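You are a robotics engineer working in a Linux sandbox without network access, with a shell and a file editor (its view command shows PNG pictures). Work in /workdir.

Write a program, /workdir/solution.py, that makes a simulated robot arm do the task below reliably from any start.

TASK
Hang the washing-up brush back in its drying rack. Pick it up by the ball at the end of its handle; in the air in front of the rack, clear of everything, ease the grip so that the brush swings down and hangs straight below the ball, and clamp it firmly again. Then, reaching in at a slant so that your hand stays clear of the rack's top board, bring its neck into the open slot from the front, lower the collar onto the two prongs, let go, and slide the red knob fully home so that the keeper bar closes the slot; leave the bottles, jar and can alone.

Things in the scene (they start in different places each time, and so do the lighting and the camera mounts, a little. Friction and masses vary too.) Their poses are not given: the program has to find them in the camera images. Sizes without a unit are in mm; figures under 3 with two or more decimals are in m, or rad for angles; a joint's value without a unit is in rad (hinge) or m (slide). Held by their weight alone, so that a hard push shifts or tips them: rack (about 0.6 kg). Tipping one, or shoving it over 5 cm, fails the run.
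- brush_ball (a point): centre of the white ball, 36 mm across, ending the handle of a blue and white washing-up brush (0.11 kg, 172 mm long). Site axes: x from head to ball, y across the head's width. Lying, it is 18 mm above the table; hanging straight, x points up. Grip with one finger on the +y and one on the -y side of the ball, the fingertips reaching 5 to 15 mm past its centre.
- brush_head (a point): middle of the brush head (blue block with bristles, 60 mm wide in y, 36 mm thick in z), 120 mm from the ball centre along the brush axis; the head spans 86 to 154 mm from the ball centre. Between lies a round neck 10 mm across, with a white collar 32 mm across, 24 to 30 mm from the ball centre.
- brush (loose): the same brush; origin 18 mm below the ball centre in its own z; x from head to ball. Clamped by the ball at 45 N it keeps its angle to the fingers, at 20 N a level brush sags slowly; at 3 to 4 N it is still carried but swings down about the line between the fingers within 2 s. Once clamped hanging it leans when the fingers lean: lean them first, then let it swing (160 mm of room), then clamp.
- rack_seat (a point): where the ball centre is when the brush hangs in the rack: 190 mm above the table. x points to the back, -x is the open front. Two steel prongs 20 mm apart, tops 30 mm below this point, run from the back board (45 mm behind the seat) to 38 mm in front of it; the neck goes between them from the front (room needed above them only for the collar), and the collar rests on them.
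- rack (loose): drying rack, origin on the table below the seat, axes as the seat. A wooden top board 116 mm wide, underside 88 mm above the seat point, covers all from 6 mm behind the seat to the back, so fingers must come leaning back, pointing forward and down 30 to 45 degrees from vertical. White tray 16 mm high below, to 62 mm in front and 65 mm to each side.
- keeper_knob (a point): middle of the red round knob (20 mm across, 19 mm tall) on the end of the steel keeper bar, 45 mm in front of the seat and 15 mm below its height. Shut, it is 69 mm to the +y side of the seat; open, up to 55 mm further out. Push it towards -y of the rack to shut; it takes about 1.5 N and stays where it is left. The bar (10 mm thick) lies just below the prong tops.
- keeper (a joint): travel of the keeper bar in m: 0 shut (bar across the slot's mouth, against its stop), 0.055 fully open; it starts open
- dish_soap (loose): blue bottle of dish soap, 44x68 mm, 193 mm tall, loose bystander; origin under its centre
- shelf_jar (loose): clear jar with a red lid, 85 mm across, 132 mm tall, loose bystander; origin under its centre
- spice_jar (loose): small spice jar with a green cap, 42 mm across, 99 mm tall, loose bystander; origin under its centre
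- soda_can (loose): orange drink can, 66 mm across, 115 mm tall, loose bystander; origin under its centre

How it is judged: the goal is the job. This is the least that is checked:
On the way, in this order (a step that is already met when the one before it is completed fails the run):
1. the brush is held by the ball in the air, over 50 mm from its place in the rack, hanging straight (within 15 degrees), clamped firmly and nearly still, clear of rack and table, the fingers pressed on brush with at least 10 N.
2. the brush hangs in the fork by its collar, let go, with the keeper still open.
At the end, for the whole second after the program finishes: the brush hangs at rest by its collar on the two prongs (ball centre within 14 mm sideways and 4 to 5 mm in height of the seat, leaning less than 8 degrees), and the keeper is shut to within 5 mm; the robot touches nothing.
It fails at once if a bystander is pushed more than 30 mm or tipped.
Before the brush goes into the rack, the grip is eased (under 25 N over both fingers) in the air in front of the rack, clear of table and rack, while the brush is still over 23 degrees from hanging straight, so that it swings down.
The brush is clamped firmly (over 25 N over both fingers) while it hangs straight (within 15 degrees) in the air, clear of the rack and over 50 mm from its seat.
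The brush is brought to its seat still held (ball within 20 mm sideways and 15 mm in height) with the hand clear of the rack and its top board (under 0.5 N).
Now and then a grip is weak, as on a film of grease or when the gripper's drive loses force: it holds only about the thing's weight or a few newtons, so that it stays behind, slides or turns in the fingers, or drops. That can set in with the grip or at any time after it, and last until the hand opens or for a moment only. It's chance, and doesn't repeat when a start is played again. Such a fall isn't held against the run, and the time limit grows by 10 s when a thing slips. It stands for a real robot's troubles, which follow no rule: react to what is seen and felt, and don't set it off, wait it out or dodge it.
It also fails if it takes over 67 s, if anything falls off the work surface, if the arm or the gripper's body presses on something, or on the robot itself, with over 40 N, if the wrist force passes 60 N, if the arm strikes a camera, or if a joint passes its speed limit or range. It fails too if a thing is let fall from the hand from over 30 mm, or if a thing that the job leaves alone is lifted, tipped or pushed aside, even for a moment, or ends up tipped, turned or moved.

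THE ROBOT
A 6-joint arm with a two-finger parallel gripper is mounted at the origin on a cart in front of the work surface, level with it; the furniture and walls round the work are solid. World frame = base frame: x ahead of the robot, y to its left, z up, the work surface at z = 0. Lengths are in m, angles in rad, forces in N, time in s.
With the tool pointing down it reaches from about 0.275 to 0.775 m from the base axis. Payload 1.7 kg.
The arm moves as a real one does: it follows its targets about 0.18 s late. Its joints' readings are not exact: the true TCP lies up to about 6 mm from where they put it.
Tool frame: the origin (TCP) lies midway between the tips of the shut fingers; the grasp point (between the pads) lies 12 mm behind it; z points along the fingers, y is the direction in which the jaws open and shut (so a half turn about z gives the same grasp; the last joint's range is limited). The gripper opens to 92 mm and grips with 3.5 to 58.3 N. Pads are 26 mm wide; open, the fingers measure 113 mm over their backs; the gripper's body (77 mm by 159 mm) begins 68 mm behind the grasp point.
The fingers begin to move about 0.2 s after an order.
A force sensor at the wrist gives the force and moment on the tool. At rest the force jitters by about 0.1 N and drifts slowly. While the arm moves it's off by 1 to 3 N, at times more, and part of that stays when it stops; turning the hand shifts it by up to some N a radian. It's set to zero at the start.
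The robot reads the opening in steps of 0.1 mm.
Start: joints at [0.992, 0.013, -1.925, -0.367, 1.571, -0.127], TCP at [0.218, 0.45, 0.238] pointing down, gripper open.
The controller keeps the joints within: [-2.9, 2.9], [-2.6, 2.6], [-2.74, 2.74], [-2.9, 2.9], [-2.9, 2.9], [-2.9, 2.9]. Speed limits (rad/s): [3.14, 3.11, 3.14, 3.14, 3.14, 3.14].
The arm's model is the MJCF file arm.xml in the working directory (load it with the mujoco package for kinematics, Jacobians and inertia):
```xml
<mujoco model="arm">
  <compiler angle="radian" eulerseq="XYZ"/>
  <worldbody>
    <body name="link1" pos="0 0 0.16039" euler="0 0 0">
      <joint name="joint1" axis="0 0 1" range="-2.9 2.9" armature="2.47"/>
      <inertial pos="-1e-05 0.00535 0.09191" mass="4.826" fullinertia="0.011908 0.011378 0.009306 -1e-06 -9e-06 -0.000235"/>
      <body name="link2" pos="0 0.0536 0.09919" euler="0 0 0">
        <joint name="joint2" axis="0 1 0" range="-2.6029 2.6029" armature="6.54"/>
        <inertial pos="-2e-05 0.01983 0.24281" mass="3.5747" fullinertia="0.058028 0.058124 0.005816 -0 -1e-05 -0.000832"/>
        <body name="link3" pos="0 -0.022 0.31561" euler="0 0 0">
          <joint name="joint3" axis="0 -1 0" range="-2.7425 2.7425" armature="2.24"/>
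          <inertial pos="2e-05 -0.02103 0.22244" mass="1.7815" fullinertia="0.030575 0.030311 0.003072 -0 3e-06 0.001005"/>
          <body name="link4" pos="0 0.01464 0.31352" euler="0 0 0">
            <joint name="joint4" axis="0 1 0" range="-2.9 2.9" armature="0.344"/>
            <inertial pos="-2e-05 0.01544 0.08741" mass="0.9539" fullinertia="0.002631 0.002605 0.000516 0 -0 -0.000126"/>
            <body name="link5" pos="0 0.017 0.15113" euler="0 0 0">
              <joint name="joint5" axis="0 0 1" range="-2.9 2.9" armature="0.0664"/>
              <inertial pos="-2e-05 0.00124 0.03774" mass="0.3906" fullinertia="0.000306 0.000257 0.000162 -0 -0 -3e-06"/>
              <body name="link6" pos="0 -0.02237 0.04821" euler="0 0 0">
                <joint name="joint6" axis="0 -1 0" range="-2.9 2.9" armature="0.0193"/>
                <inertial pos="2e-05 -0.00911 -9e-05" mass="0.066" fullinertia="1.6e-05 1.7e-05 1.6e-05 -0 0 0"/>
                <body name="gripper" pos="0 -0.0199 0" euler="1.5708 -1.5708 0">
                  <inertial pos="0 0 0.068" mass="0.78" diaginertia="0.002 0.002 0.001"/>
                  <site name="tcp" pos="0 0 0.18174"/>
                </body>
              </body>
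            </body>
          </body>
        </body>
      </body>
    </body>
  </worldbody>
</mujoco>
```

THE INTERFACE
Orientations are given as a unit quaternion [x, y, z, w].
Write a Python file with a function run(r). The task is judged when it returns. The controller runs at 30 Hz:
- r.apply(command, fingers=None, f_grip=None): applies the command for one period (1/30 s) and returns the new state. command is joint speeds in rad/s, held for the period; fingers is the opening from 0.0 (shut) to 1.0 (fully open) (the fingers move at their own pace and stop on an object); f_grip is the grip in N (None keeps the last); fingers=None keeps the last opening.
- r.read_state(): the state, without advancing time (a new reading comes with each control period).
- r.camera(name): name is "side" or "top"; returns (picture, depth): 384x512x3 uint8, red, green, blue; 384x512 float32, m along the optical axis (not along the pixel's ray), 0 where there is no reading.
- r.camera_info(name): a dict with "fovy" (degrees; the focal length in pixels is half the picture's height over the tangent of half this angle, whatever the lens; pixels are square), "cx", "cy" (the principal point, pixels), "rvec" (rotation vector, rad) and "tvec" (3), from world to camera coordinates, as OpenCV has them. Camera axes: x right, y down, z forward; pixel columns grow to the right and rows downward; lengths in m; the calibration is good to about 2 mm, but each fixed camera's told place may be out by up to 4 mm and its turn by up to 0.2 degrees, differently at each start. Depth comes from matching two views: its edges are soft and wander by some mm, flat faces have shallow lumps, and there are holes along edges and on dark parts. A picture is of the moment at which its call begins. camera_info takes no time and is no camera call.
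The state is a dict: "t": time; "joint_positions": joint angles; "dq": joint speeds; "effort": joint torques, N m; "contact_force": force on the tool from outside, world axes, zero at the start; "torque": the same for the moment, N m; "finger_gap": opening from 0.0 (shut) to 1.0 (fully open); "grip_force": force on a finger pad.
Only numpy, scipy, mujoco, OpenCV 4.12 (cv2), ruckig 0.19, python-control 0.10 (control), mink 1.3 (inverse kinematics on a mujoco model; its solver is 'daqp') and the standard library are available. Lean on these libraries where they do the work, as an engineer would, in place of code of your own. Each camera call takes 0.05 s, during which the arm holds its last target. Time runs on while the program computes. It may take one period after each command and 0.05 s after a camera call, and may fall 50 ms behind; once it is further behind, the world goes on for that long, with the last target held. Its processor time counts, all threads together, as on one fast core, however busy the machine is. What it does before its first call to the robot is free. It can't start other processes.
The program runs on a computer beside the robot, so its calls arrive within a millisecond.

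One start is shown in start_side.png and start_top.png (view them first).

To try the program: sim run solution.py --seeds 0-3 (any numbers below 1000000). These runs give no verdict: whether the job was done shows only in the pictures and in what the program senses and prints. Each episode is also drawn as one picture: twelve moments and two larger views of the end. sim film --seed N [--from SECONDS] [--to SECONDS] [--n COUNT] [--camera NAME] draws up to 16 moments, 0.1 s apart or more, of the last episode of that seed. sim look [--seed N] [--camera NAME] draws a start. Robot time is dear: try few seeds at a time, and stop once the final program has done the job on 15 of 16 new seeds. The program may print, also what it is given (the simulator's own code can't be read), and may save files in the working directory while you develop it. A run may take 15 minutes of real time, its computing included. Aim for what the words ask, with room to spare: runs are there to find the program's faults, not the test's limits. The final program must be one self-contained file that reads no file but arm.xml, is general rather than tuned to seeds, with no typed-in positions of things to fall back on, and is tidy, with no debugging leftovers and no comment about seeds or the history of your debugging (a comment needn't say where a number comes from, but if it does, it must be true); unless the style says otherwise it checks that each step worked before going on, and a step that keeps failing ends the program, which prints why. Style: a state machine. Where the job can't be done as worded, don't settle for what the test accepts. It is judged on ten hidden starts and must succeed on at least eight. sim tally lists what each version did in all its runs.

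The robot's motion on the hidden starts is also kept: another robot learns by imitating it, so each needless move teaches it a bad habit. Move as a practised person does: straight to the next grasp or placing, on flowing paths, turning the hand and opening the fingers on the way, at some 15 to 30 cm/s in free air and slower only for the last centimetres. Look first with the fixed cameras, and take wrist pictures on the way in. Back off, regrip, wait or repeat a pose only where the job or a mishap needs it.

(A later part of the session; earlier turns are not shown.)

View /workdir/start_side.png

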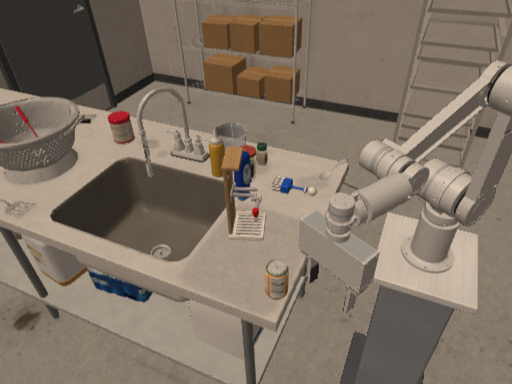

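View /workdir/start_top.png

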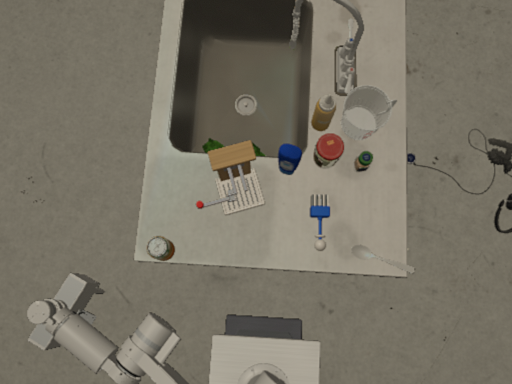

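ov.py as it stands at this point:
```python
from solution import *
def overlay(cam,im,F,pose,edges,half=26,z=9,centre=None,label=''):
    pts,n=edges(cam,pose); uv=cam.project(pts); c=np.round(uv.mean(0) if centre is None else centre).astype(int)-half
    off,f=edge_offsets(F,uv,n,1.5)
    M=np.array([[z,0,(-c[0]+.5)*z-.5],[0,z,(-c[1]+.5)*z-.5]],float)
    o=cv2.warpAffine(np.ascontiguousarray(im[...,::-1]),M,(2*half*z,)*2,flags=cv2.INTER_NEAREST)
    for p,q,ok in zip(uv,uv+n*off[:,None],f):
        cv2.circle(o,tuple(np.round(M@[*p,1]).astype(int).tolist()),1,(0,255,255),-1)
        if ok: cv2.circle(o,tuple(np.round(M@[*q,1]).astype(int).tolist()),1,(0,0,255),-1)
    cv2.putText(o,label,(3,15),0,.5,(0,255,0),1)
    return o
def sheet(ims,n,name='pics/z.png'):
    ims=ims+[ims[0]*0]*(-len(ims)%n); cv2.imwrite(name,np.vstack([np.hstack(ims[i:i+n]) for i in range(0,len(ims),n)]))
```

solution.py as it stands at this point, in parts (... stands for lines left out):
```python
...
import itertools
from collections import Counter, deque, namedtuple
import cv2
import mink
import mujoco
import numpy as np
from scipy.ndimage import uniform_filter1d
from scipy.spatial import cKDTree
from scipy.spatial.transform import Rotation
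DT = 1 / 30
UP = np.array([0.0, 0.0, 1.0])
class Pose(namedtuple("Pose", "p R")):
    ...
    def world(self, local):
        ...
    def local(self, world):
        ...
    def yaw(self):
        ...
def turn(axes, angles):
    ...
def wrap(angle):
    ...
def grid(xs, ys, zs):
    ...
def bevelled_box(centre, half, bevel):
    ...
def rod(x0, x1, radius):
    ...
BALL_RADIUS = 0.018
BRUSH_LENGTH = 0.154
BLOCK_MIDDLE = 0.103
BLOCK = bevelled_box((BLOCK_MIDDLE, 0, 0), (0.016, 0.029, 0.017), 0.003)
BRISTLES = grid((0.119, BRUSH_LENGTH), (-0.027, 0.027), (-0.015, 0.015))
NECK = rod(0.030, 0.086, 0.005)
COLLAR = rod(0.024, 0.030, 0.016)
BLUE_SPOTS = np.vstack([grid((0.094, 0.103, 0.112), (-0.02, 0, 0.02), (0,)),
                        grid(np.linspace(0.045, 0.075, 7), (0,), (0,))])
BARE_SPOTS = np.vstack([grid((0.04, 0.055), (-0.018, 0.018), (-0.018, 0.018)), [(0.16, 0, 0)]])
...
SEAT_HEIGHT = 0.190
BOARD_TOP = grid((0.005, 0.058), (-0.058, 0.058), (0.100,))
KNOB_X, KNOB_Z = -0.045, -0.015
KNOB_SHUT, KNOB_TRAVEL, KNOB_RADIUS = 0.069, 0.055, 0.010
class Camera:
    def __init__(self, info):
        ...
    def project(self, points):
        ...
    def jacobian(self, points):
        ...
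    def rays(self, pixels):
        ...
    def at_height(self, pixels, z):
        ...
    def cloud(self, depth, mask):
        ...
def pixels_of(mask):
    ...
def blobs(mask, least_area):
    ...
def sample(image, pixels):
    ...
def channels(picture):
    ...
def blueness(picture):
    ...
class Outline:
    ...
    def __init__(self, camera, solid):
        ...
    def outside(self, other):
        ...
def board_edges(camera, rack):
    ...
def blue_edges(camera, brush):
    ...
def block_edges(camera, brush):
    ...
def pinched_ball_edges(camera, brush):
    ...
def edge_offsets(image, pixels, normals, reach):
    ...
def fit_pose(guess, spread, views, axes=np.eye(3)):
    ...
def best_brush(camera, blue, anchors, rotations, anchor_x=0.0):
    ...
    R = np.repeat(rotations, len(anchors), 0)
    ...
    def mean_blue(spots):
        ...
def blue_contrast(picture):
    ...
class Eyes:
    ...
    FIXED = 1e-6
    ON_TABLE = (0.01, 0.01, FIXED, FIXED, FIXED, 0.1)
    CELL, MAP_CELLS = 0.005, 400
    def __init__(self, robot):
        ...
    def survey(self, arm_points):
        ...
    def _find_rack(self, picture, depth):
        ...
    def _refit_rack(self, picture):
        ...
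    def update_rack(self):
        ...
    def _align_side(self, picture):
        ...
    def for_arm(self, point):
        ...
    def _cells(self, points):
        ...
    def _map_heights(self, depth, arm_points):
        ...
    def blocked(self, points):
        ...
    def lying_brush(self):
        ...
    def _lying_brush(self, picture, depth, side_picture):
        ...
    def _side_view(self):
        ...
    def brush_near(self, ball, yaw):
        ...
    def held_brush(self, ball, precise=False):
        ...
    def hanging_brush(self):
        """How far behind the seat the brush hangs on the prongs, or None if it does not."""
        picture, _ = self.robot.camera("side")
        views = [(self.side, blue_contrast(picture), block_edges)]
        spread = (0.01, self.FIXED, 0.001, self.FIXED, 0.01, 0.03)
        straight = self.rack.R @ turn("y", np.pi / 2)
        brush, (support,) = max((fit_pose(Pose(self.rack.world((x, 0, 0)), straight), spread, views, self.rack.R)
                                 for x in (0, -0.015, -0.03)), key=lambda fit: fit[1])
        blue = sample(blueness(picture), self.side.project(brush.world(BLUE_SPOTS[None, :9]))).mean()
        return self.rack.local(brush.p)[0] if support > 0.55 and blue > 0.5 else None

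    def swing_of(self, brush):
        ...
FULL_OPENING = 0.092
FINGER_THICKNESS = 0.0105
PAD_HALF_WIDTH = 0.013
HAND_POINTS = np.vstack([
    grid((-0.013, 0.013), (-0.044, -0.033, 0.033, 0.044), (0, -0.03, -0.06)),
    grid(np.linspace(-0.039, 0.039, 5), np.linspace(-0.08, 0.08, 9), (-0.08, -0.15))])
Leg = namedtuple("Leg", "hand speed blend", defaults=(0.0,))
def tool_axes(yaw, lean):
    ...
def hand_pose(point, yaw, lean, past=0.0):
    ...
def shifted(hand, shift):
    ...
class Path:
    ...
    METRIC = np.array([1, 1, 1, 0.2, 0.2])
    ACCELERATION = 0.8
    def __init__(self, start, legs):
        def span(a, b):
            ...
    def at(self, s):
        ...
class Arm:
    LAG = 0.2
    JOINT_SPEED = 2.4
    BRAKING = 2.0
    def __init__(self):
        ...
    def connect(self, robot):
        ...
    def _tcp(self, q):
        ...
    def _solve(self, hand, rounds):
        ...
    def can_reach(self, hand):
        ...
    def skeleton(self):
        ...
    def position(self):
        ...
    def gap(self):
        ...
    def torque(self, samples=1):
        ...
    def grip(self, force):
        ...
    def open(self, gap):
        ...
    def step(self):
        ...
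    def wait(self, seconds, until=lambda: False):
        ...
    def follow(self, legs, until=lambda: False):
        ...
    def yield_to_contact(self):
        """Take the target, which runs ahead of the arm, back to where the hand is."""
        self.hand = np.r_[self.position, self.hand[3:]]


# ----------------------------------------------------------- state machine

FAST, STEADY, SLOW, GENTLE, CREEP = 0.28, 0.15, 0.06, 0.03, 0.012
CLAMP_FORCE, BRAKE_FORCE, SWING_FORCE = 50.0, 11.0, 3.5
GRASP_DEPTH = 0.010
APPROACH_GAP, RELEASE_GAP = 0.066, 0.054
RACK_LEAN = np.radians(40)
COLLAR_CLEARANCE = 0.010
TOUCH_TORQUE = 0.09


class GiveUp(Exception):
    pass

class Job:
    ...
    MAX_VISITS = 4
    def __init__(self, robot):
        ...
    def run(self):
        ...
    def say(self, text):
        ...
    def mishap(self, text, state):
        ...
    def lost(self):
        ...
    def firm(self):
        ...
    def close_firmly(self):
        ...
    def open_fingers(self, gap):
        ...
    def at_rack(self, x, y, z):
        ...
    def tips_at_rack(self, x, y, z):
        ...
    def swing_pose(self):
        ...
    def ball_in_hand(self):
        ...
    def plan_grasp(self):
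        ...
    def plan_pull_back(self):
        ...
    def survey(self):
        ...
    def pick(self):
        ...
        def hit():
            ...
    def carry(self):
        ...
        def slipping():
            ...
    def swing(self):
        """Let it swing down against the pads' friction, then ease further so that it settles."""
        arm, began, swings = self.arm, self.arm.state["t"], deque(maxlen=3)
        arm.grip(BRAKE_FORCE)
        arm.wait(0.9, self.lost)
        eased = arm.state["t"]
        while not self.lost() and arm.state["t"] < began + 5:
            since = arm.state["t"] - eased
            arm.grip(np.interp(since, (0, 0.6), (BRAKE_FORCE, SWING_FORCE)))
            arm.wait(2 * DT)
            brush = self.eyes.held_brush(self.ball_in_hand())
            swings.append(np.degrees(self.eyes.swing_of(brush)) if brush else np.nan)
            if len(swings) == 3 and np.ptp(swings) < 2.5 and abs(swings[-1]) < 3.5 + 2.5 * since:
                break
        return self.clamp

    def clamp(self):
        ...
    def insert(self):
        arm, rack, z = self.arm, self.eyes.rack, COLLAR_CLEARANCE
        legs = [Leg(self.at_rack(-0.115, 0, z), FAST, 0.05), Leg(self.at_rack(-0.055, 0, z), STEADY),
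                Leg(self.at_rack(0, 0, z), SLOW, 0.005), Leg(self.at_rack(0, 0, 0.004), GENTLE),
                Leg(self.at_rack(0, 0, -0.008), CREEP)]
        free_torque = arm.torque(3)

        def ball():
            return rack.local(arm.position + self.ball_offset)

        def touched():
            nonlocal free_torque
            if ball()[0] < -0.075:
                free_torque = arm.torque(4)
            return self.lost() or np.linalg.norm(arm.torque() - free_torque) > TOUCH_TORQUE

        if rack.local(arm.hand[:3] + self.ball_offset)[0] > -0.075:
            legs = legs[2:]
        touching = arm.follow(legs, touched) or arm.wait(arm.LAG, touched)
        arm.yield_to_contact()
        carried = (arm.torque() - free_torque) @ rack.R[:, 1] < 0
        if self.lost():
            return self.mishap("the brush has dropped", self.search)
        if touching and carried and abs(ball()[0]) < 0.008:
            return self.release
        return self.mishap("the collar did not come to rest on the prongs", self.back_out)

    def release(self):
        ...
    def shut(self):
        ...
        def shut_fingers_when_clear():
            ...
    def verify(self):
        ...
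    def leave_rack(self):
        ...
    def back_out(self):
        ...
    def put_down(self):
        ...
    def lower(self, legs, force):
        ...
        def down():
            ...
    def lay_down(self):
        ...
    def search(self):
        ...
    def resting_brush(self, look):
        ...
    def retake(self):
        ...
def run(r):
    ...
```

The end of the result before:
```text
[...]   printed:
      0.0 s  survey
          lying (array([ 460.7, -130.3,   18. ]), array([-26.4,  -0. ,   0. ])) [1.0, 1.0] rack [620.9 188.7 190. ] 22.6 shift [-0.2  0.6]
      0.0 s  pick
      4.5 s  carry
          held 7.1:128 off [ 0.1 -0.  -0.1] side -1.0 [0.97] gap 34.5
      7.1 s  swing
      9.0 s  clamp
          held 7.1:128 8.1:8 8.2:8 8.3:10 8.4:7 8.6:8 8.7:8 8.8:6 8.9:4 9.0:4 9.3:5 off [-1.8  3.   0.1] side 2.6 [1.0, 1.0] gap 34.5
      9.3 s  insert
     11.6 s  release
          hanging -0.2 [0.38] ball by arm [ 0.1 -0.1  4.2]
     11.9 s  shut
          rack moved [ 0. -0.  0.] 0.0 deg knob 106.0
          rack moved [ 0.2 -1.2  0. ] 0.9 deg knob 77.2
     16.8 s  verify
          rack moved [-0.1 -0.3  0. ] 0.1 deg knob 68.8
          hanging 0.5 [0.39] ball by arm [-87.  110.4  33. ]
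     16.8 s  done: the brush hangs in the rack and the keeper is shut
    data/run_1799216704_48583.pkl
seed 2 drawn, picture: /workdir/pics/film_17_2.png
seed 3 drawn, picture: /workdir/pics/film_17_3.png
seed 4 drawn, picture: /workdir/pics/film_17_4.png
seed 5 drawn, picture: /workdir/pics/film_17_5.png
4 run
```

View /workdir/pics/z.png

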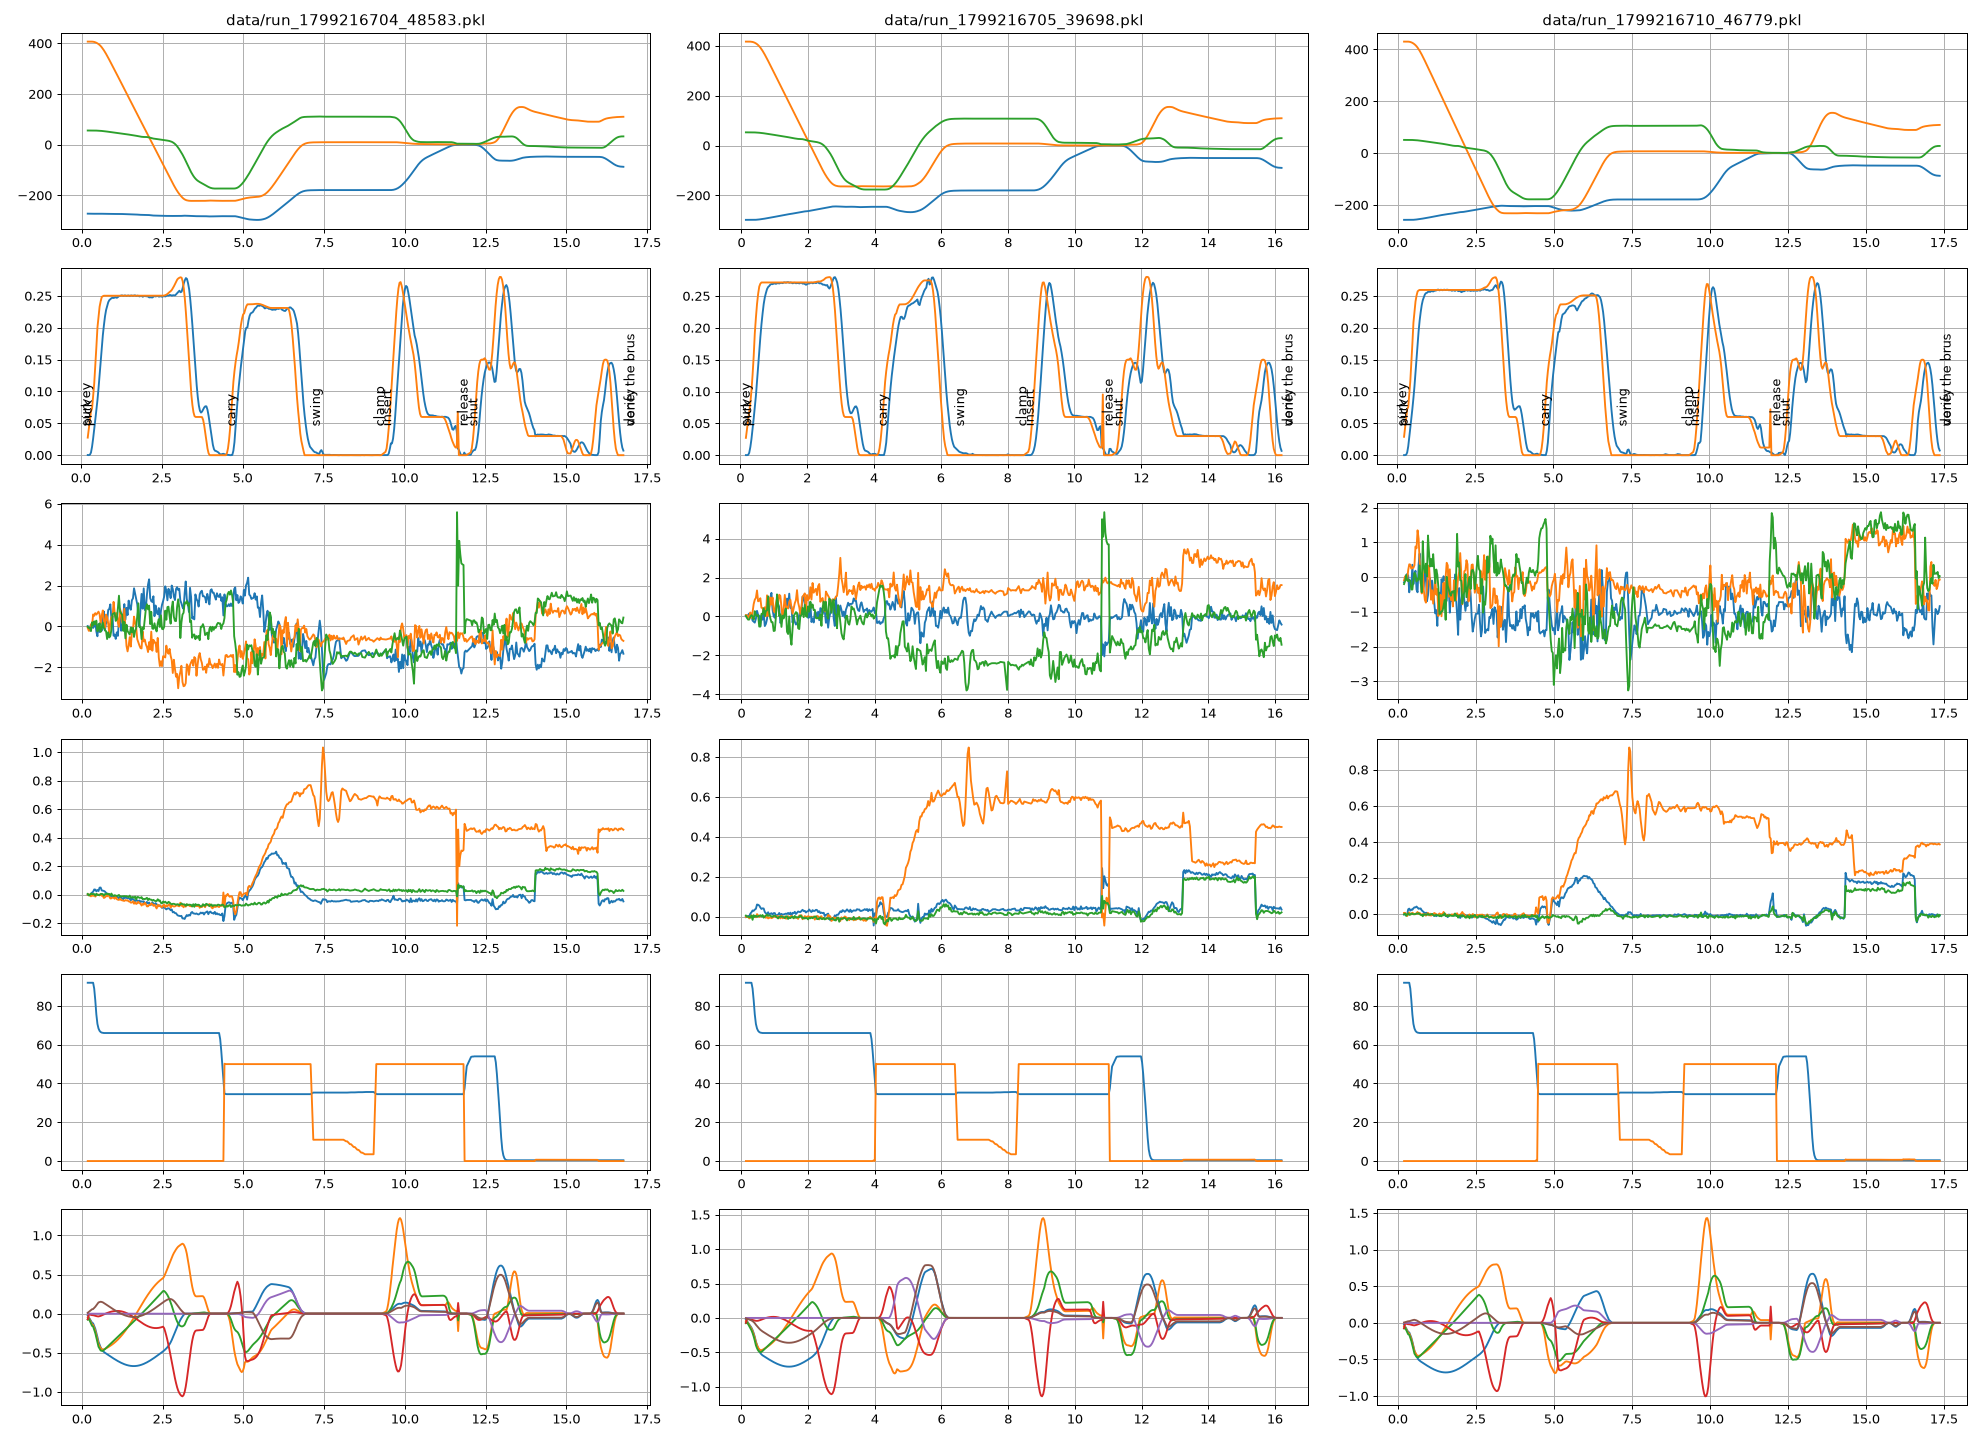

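```bash
cd /workdir; cat > t6.py <<'E'
import pickle,sys,glob
from ov import *
np.set_printoptions(precision=2,suppress=True,linewidth=200)
for f in sorted(glob.glob('data/run_*'))[-int(sys.argv[1]):]:
    L=pickle.load(open(f,'rb')); 
    class Fake:
        def camera_info(s,n): return L['info'][n]
        def camera(s,n):
            p=s.cur[n]; return p[2],(None if p[3] is None else p[3].astype(np.float32))
    r=Fake(); r.cur={p[1]:p for p in L['pics'][:2]}; e=Eyes(r); e.survey(np.zeros((1,3)))
    e.rack=Pose(*L['rack']); st=e.rack.R@turn('y',np.pi/2); F=1e-6; out=[]
    S=[p for p in L['pics'] if p[1]=='side']
    for p in (S[0],S[-3],S[-2],S[-1]):
        b,s=max((fit_pose(Pose(e.rack.world((x,0,0)),st),(0.01,F,.001,F,.01,.03),[(e.side,blue_contrast(p[2]),block_edges)],e.rack.R) for x in (0,-.015,-.03)),key=lambda f:f[1])
        out.append('%.2f/%.2f'%(s[0],sample(blueness(p[2]),e.side.project(b.world(BLUE_SPOTS[None,:9]))).mean()))
    tp=[p for p in L['pics'] if p[1]=='top'][-1]
    def flanks(c,b):
        p,n=block_edges(c,b); k=abs(b.local(p)[:,1])>.027; return p[k],n[k]
    b2,s=fit_pose(b,(F,.01,F,F,F,F),[(e.top,blue_contrast(tp[2]),flanks)],e.rack.R)
    print(f,out,'final ball',e.rack.local(b2.p)*1e3,'swing %.1f'%np.degrees(e.swing_of(b)))
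    if '39698' in f:
        for l in L['log']:
            if 7.3<l['t']<8.4: print('%.2f %.2f %.2f'%(l['t'],l['finger_gap']*92,l['grip_force']),l['contact_force'],l['torque'])
E
python t6.py 4
```

```text
data/run_1799216699_39290.pkl ['0.36/0.00', '0.32/0.00', '0.91/1.00', '0.91/1.00'] final ball [-0.34 -1.22  0.6 ] swing 0.1
data/run_1799216704_48583.pkl ['0.46/0.00', '0.45/0.00', '0.93/1.00', '0.95/1.00'] final ball [ 0.52 -1.44  1.6 ] swing -0.1
data/run_1799216705_39698.pkl ['0.56/0.00', '0.54/0.00', '0.89/0.98', '0.89/0.98'] final ball [-2.52 -0.82  1.7 ] swing -0.1
7.32 35.32 11.00 [-0.59  1.19 -2.28] [-0.16  0.56  0.01]
7.35 35.32 11.00 [-0.61  1.15 -2.36] [-0.18  0.62  0.01]
7.38 35.32 11.00 [-0.68  1.12 -2.52] [-0.18  0.62  0.01]
7.42 35.32 11.00 [-0.47  1.15 -2.46] [-0.18  0.59  0.02]
7.50 35.32 10.17 [-0.21  1.37 -2.4 ] [-0.15  0.51  0.01]
7.53 35.32 10.17 [-0.29  1.25 -2.4 ] [-0.14  0.52  0.02]
7.62 35.42 8.71 [-0.46  1.08 -2.4 ] [-0.16  0.58  0.02]
7.65 35.42 8.71 [-0.4   1.18 -2.42] [-0.17  0.58  0.02]
7.73 35.42 7.25 [-0.34  1.27 -2.37] [-0.16  0.56  0.02]
7.77 35.42 7.25 [-0.39  1.27 -2.33] [-0.15  0.55  0.02]
7.85 35.52 5.79 [-0.23  1.28 -2.35] [-0.15  0.55  0.01]
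7.88 35.52 5.79 [-0.12  1.11 -2.36] [-0.16  0.55  0.01]
7.97 35.52 4.33 [-0.15  1.19 -3.77] [-0.21  0.7   0.01]
8.00 35.52 4.33 [-0.47  1.38 -2.32] [-0.15  0.54  0.02]
8.08 35.62 3.50 [-0.34  1.29 -2.51] [-0.16  0.56  0.01]
8.12 35.62 3.50 [-0.35  1.31 -2.47] [-0.15  0.56  0.01]
8.20 35.62 3.50 [-0.26  1.33 -2.52] [-0.15  0.55  0.02]
8.23 35.62 3.50 [-0.29  1.3  -2.49] [-0.16  0.54  0.02]
8.32 34.60 50.01 [-0.23  1.57 -2.73] [-0.16  0.56  0.01]
8.35 34.50 50.00 [-0.48  1.29 -2.58] [-0.16  0.57  0.03]
8.38 34.50 50.00 [-0.06  1.25 -2.57] [-0.15  0.56  0.02]
data/run_1799216710_46779.pkl ['0.55/0.00', '0.54/0.00', '0.96/1.00', '0.94/1.00'] final ball [2.26 0.05 0.18] swing -0.2
```

```bash
cd /workdir; cat > e2.py <<'E'
exec(open('ed.py').read())
rep("= 50.0, 11.0, 3.5","= 50.0, 11.0, 4.0")
rep("< 3.5 + 2.5 * since","< 4.5 + 2.5 * since")
rep("COLLAR_CLEARANCE = 0.010","COLLAR_CLEARANCE = 0.012")
rep("Leg(self.at_rack(0, 0, 0.004), GENTLE)","Leg(self.at_rack(0, 0, 0.006), GENTLE)")
rep("support > 0.55 and blue > 0.5","support > 0.6 and blue > 0.6")
open('solution.py','w').write(s)
E
python e2.py
cat > inj.py <<'E'
def mk(state,delay,kind,dur=None):
    S={}
    def weak(s,fi,f):
        t=s.job.arm.state['t']
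        if 'over' in S: return fi,f
        t0=[tt for tt,m in s.marks if m==state]
        if not t0 or t<t0[0]+delay: return fi,f
        if 'on' not in S: S['on']=t; print('      INJECT',kind,'at %.1f'%t, s.job.eyes.rack.local(s.job.arm.position)*1e3)
        if (dur and t>S['on']+dur) or (not dur and fi>0.3): S['over']=1; return fi,f
        return (0.45,f) if kind=='drop' else (fi,3.5)
    return weak
E
i=0; for c in "'carry',-0.0,'weak'" "'carry',1.2,'weak'" "'carry',1.5,'drop',0.35" "'swing',1.0,'drop',0.35"; do i=$((i+1)); (cat solution.py devtail.py inj.py; echo "WEAK=mk($c)") > dev$i.py; sim run dev$i.py --seeds $((10+i)) > out$i.txt 2>&1 & done; wait; cat out[1-4].txt
```

```text
seed 11: ran (21.5 s)
  peaks (forces smoothed over 0.04 s; joint_speed as a share of its limit): {'wrist_N': 2.5, 'joint_speed': 0.45}
  printed:
      0.0 s  survey
          lying (array([ 498.2, -172.5,   18. ]), array([25.6, -0. , -0. ])) [1.0, 1.0] rack [581.8 154.1 190. ] 18.3 shift [-4.  -0.8]
      0.0 s  pick
      4.4 s  carry
          INJECT weak at 4.4 [-175.7 -285.2 -181.2]
      4.7 s  the brush slips in the fingers
      4.7 s  put_down
      6.2 s  search
          near (array([ 484.7, -175.7,   18. ]), np.float64(24.450770893581126)) [1.0]
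          near (array([ 484.7, -175.6,   18. ]), np.float64(24.39616134106615)) [1.0]
      6.9 s  pick
      7.8 s  carry
          held 10.5:128 off [-5.  -0.  -0.6] side -1.5 [1.0] gap 34.5
     10.5 s  swing
     12.1 s  clamp
          held 10.5:128 11.5:4 11.6:8 11.7:6 11.8:6 11.9:6 12.1:5 12.3:6 off [-6.6  4.1  0.3] side 0.7 [1.0, 0.86] gap 34.5
     12.3 s  insert
     14.8 s  release
          hanging -1.1 [0.51] ball by arm [ 0.1 -0.1  4.1]
     15.2 s  shut
          rack moved [-0.  0.  0.] -0.0 deg knob 107.2
          rack moved [ 0.5 -2.1  0. ] 1.0 deg knob 77.7
     20.1 s  verify
          rack moved [ 0.1 -0.4  0. ] 0.2 deg knob 69.0
          hanging -0.2 [0.42] ball by arm [-87.4 109.4  33.8]
     20.1 s  done: the brush hangs in the rack and the keeper is shut
    data/run_1799216831_23392.pkl
seed 11 drawn, picture: /workdir/pics/film_18_11.png
1 run
seed 12: ran (34.48 s, 0.06 s of it while the program computed)
  peaks (forces smoothed over 0.04 s; joint_speed as a share of its limit): {'wrist_N': 8.46, 'joint_speed': 0.46}
  printed:
      0.0 s  survey
          lying (array([448. , -96.7,  18. ]), array([22.3, -0. , -0. ])) [1.0, 1.0] rack [593.1 205.7 190. ] 20.7 shift [-0.8 -0.2]
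      0.0 s  pick
      4.2 s  carry
          INJECT weak at 5.4 [-258.2 -219.6   -6.2]
      5.8 s  the brush slips in the fingers
      5.8 s  put_down
     11.5 s  search
          near (array([ 384.9, -119.6,   18. ]), np.float64(22.56438849597469)) [1.0]
          near (array([ 384.7, -119.5,   18. ]), np.float64(22.4287348233978)) [1.0]
     12.2 s  pick
     13.3 s  carry
          held 15.9:129 off [-2.3 -0.  -4.4] side -1.0 [1.0] gap 34.5
     15.9 s  swing
     16.2 s  clamp
     16.3 s  the clamp does not hold
     16.3 s  put_down
     16.3 s  search
          lying None [1.0] rack [593.2 205.7 190. ] 20.7 shift [-0.8 -0.2]
          lying (array([453.4, 219.8,  18. ]), array([-139.9,   -0. ,    0. ])) [0.98, 1.0] rack [593.1 205.8 190. ] 20.7 shift [-0.8 -0.2]
          lying (array([453.3, 219.8,  18. ]), array([-139.9,   -0. ,    0. ])) [0.98, 1.0] rack [593.1 205.8 190. ] 20.7 shift [-0.8 -0.2]
     18.8 s  pick
     21.4 s  carry
     23.4 s  swing
     25.2 s  clamp
          held 15.9:129 23.4:-68 24.4:9 24.5:9 24.7:8 24.8:9 24.9:8 25.0:8 25.1:7 25.2:6 25.5:8 off [-2.5  5.3  0.7] side 2.5 [1.0, 0.93] gap 34.5
     25.5 s  insert
     27.8 s  release
          hanging 0.5 [0.42] ball by arm [ 0.  -0.1  5.9]
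     28.1 s  shut
          rack moved [0. 0. 0.] -0.0 deg knob 110.9
          rack moved [ 0.  -0.2  0. ] 0.1 deg knob 75.1
     33.1 s  verify
          rack moved [ 0.3 -0.8  0. ] 0.3 deg knob 69.7
          hanging 1.8 [0.35] ball by arm [-88.1 111.1  33.6]
     33.1 s  done: the brush hangs in the rack and the keeper is shut
    data/run_1799216866_8617.pkl
seed 12 drawn, picture: /workdir/pics/film_21_12.png
1 run
seed 13: ran (23.21 s, 0.06 s of it while the program computed)
  peaks (forces smoothed over 0.04 s; joint_speed as a share of its limit): {'wrist_N': 3.18, 'joint_speed': 0.37}
  printed:
      0.0 s  survey
          lying (array([ 513.1, -104.2,   18. ]), array([23.3,  0. ,  0. ])) [1.0, 1.0] rack [630.3 196.3 190. ] 22.3 shift [3.1 0. ]
      0.0 s  pick
      4.3 s  carry
          INJECT drop at 5.8 [-247.2 -180.4   34.1]
      6.4 s  the brush slips in the fingers
      6.4 s  put_down
      6.5 s  search
          lying (array([476.2,  19.6,  18. ]), array([-8.4, -0. ,  0. ])) [1.0, 1.0] rack [631.5 196.4 190. ] 23.4 shift [3.1 0. ]
          lying (array([476.2,  19.6,  18. ]), array([-8.4, -0. ,  0. ])) [1.0, 1.0] rack [631.5 196.5 190. ] 23.3 shift [3.1 0. ]
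      7.4 s  pick
     10.2 s  carry
          held 12.3:128 off [ 4.3 -0.  -2.8] side -0.4 [0.88] gap 34.5
     12.3 s  swing
     13.8 s  clamp
          held 12.3:128 13.3:12 13.5:4 13.6:7 13.7:6 13.8:4 14.1:7 off [ 1.2  2.8 -2.5] side 2.1 [1.0, 1.0] gap 34.5
     14.1 s  insert
     16.5 s  release
          hanging 0.6 [0.35] ball by arm [ 0.  -0.   4.3]
     16.8 s  shut
          rack moved [-0. -0.  0.] 0.1 deg knob 106.5
          rack moved [ 0.9 -3.5  0. ] 1.8 deg knob 80.1
     21.8 s  verify
          rack moved [ 0.3 -1.1  0. ] 0.4 deg knob 70.1
          hanging 2.4 [0.43] ball by arm [-87.3 111.3  30.4]
     21.8 s  done: the brush hangs in the rack and the keeper is shut
    data/run_1799216828_49108.pkl
seed 13 drawn, picture: /workdir/pics/film_19_13.png
1 run
seed 14: stopped at 12.75 s: the force at the wrist passed 60 N (12.75 s, 0.07 s of it while the program computed)
  peaks (forces smoothed over 0.04 s; joint_speed as a share of its limit): {'wrist_N': 61.34, 'joint_speed': 0.31}
  printed:
      0.0 s  survey
          lying (array([472.9, -84. ,  18. ]), array([-1.9, -0. ,  0. ])) [1.0, 1.0] rack [620.2 145.  190. ] 32.7 shift [-0.4 -0.6]
      0.0 s  pick
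      4.3 s  carry
          held 6.5:130 off [ 4.7 -0.  -3.3] side 0.2 [1.0] gap 34.5
      6.5 s  swing
          INJECT drop at 7.6 [-171.2   -0.7  102.6]
      8.4 s  clamp
      8.5 s  the clamp does not hold
      8.5 s  put_down
      8.5 s  search
          lying (array([ 469.4, -245.6,   18. ]), array([104.4,   0. ,   0. ])) [1.0, 0.87] rack [620.2 145.  190. ] 32.6 shift [-0.4 -0.6]
          lying (array([ 469.4, -245.6,   18. ]), array([104.4,   0. ,   0. ])) [1.0, 0.89] rack [620.2 145.  190. ] 32.6 shift [-0.4 -0.6]
      9.5 s  pick
seed 14 drawn, picture: /workdir/pics/film_20_14.png
1 run
```

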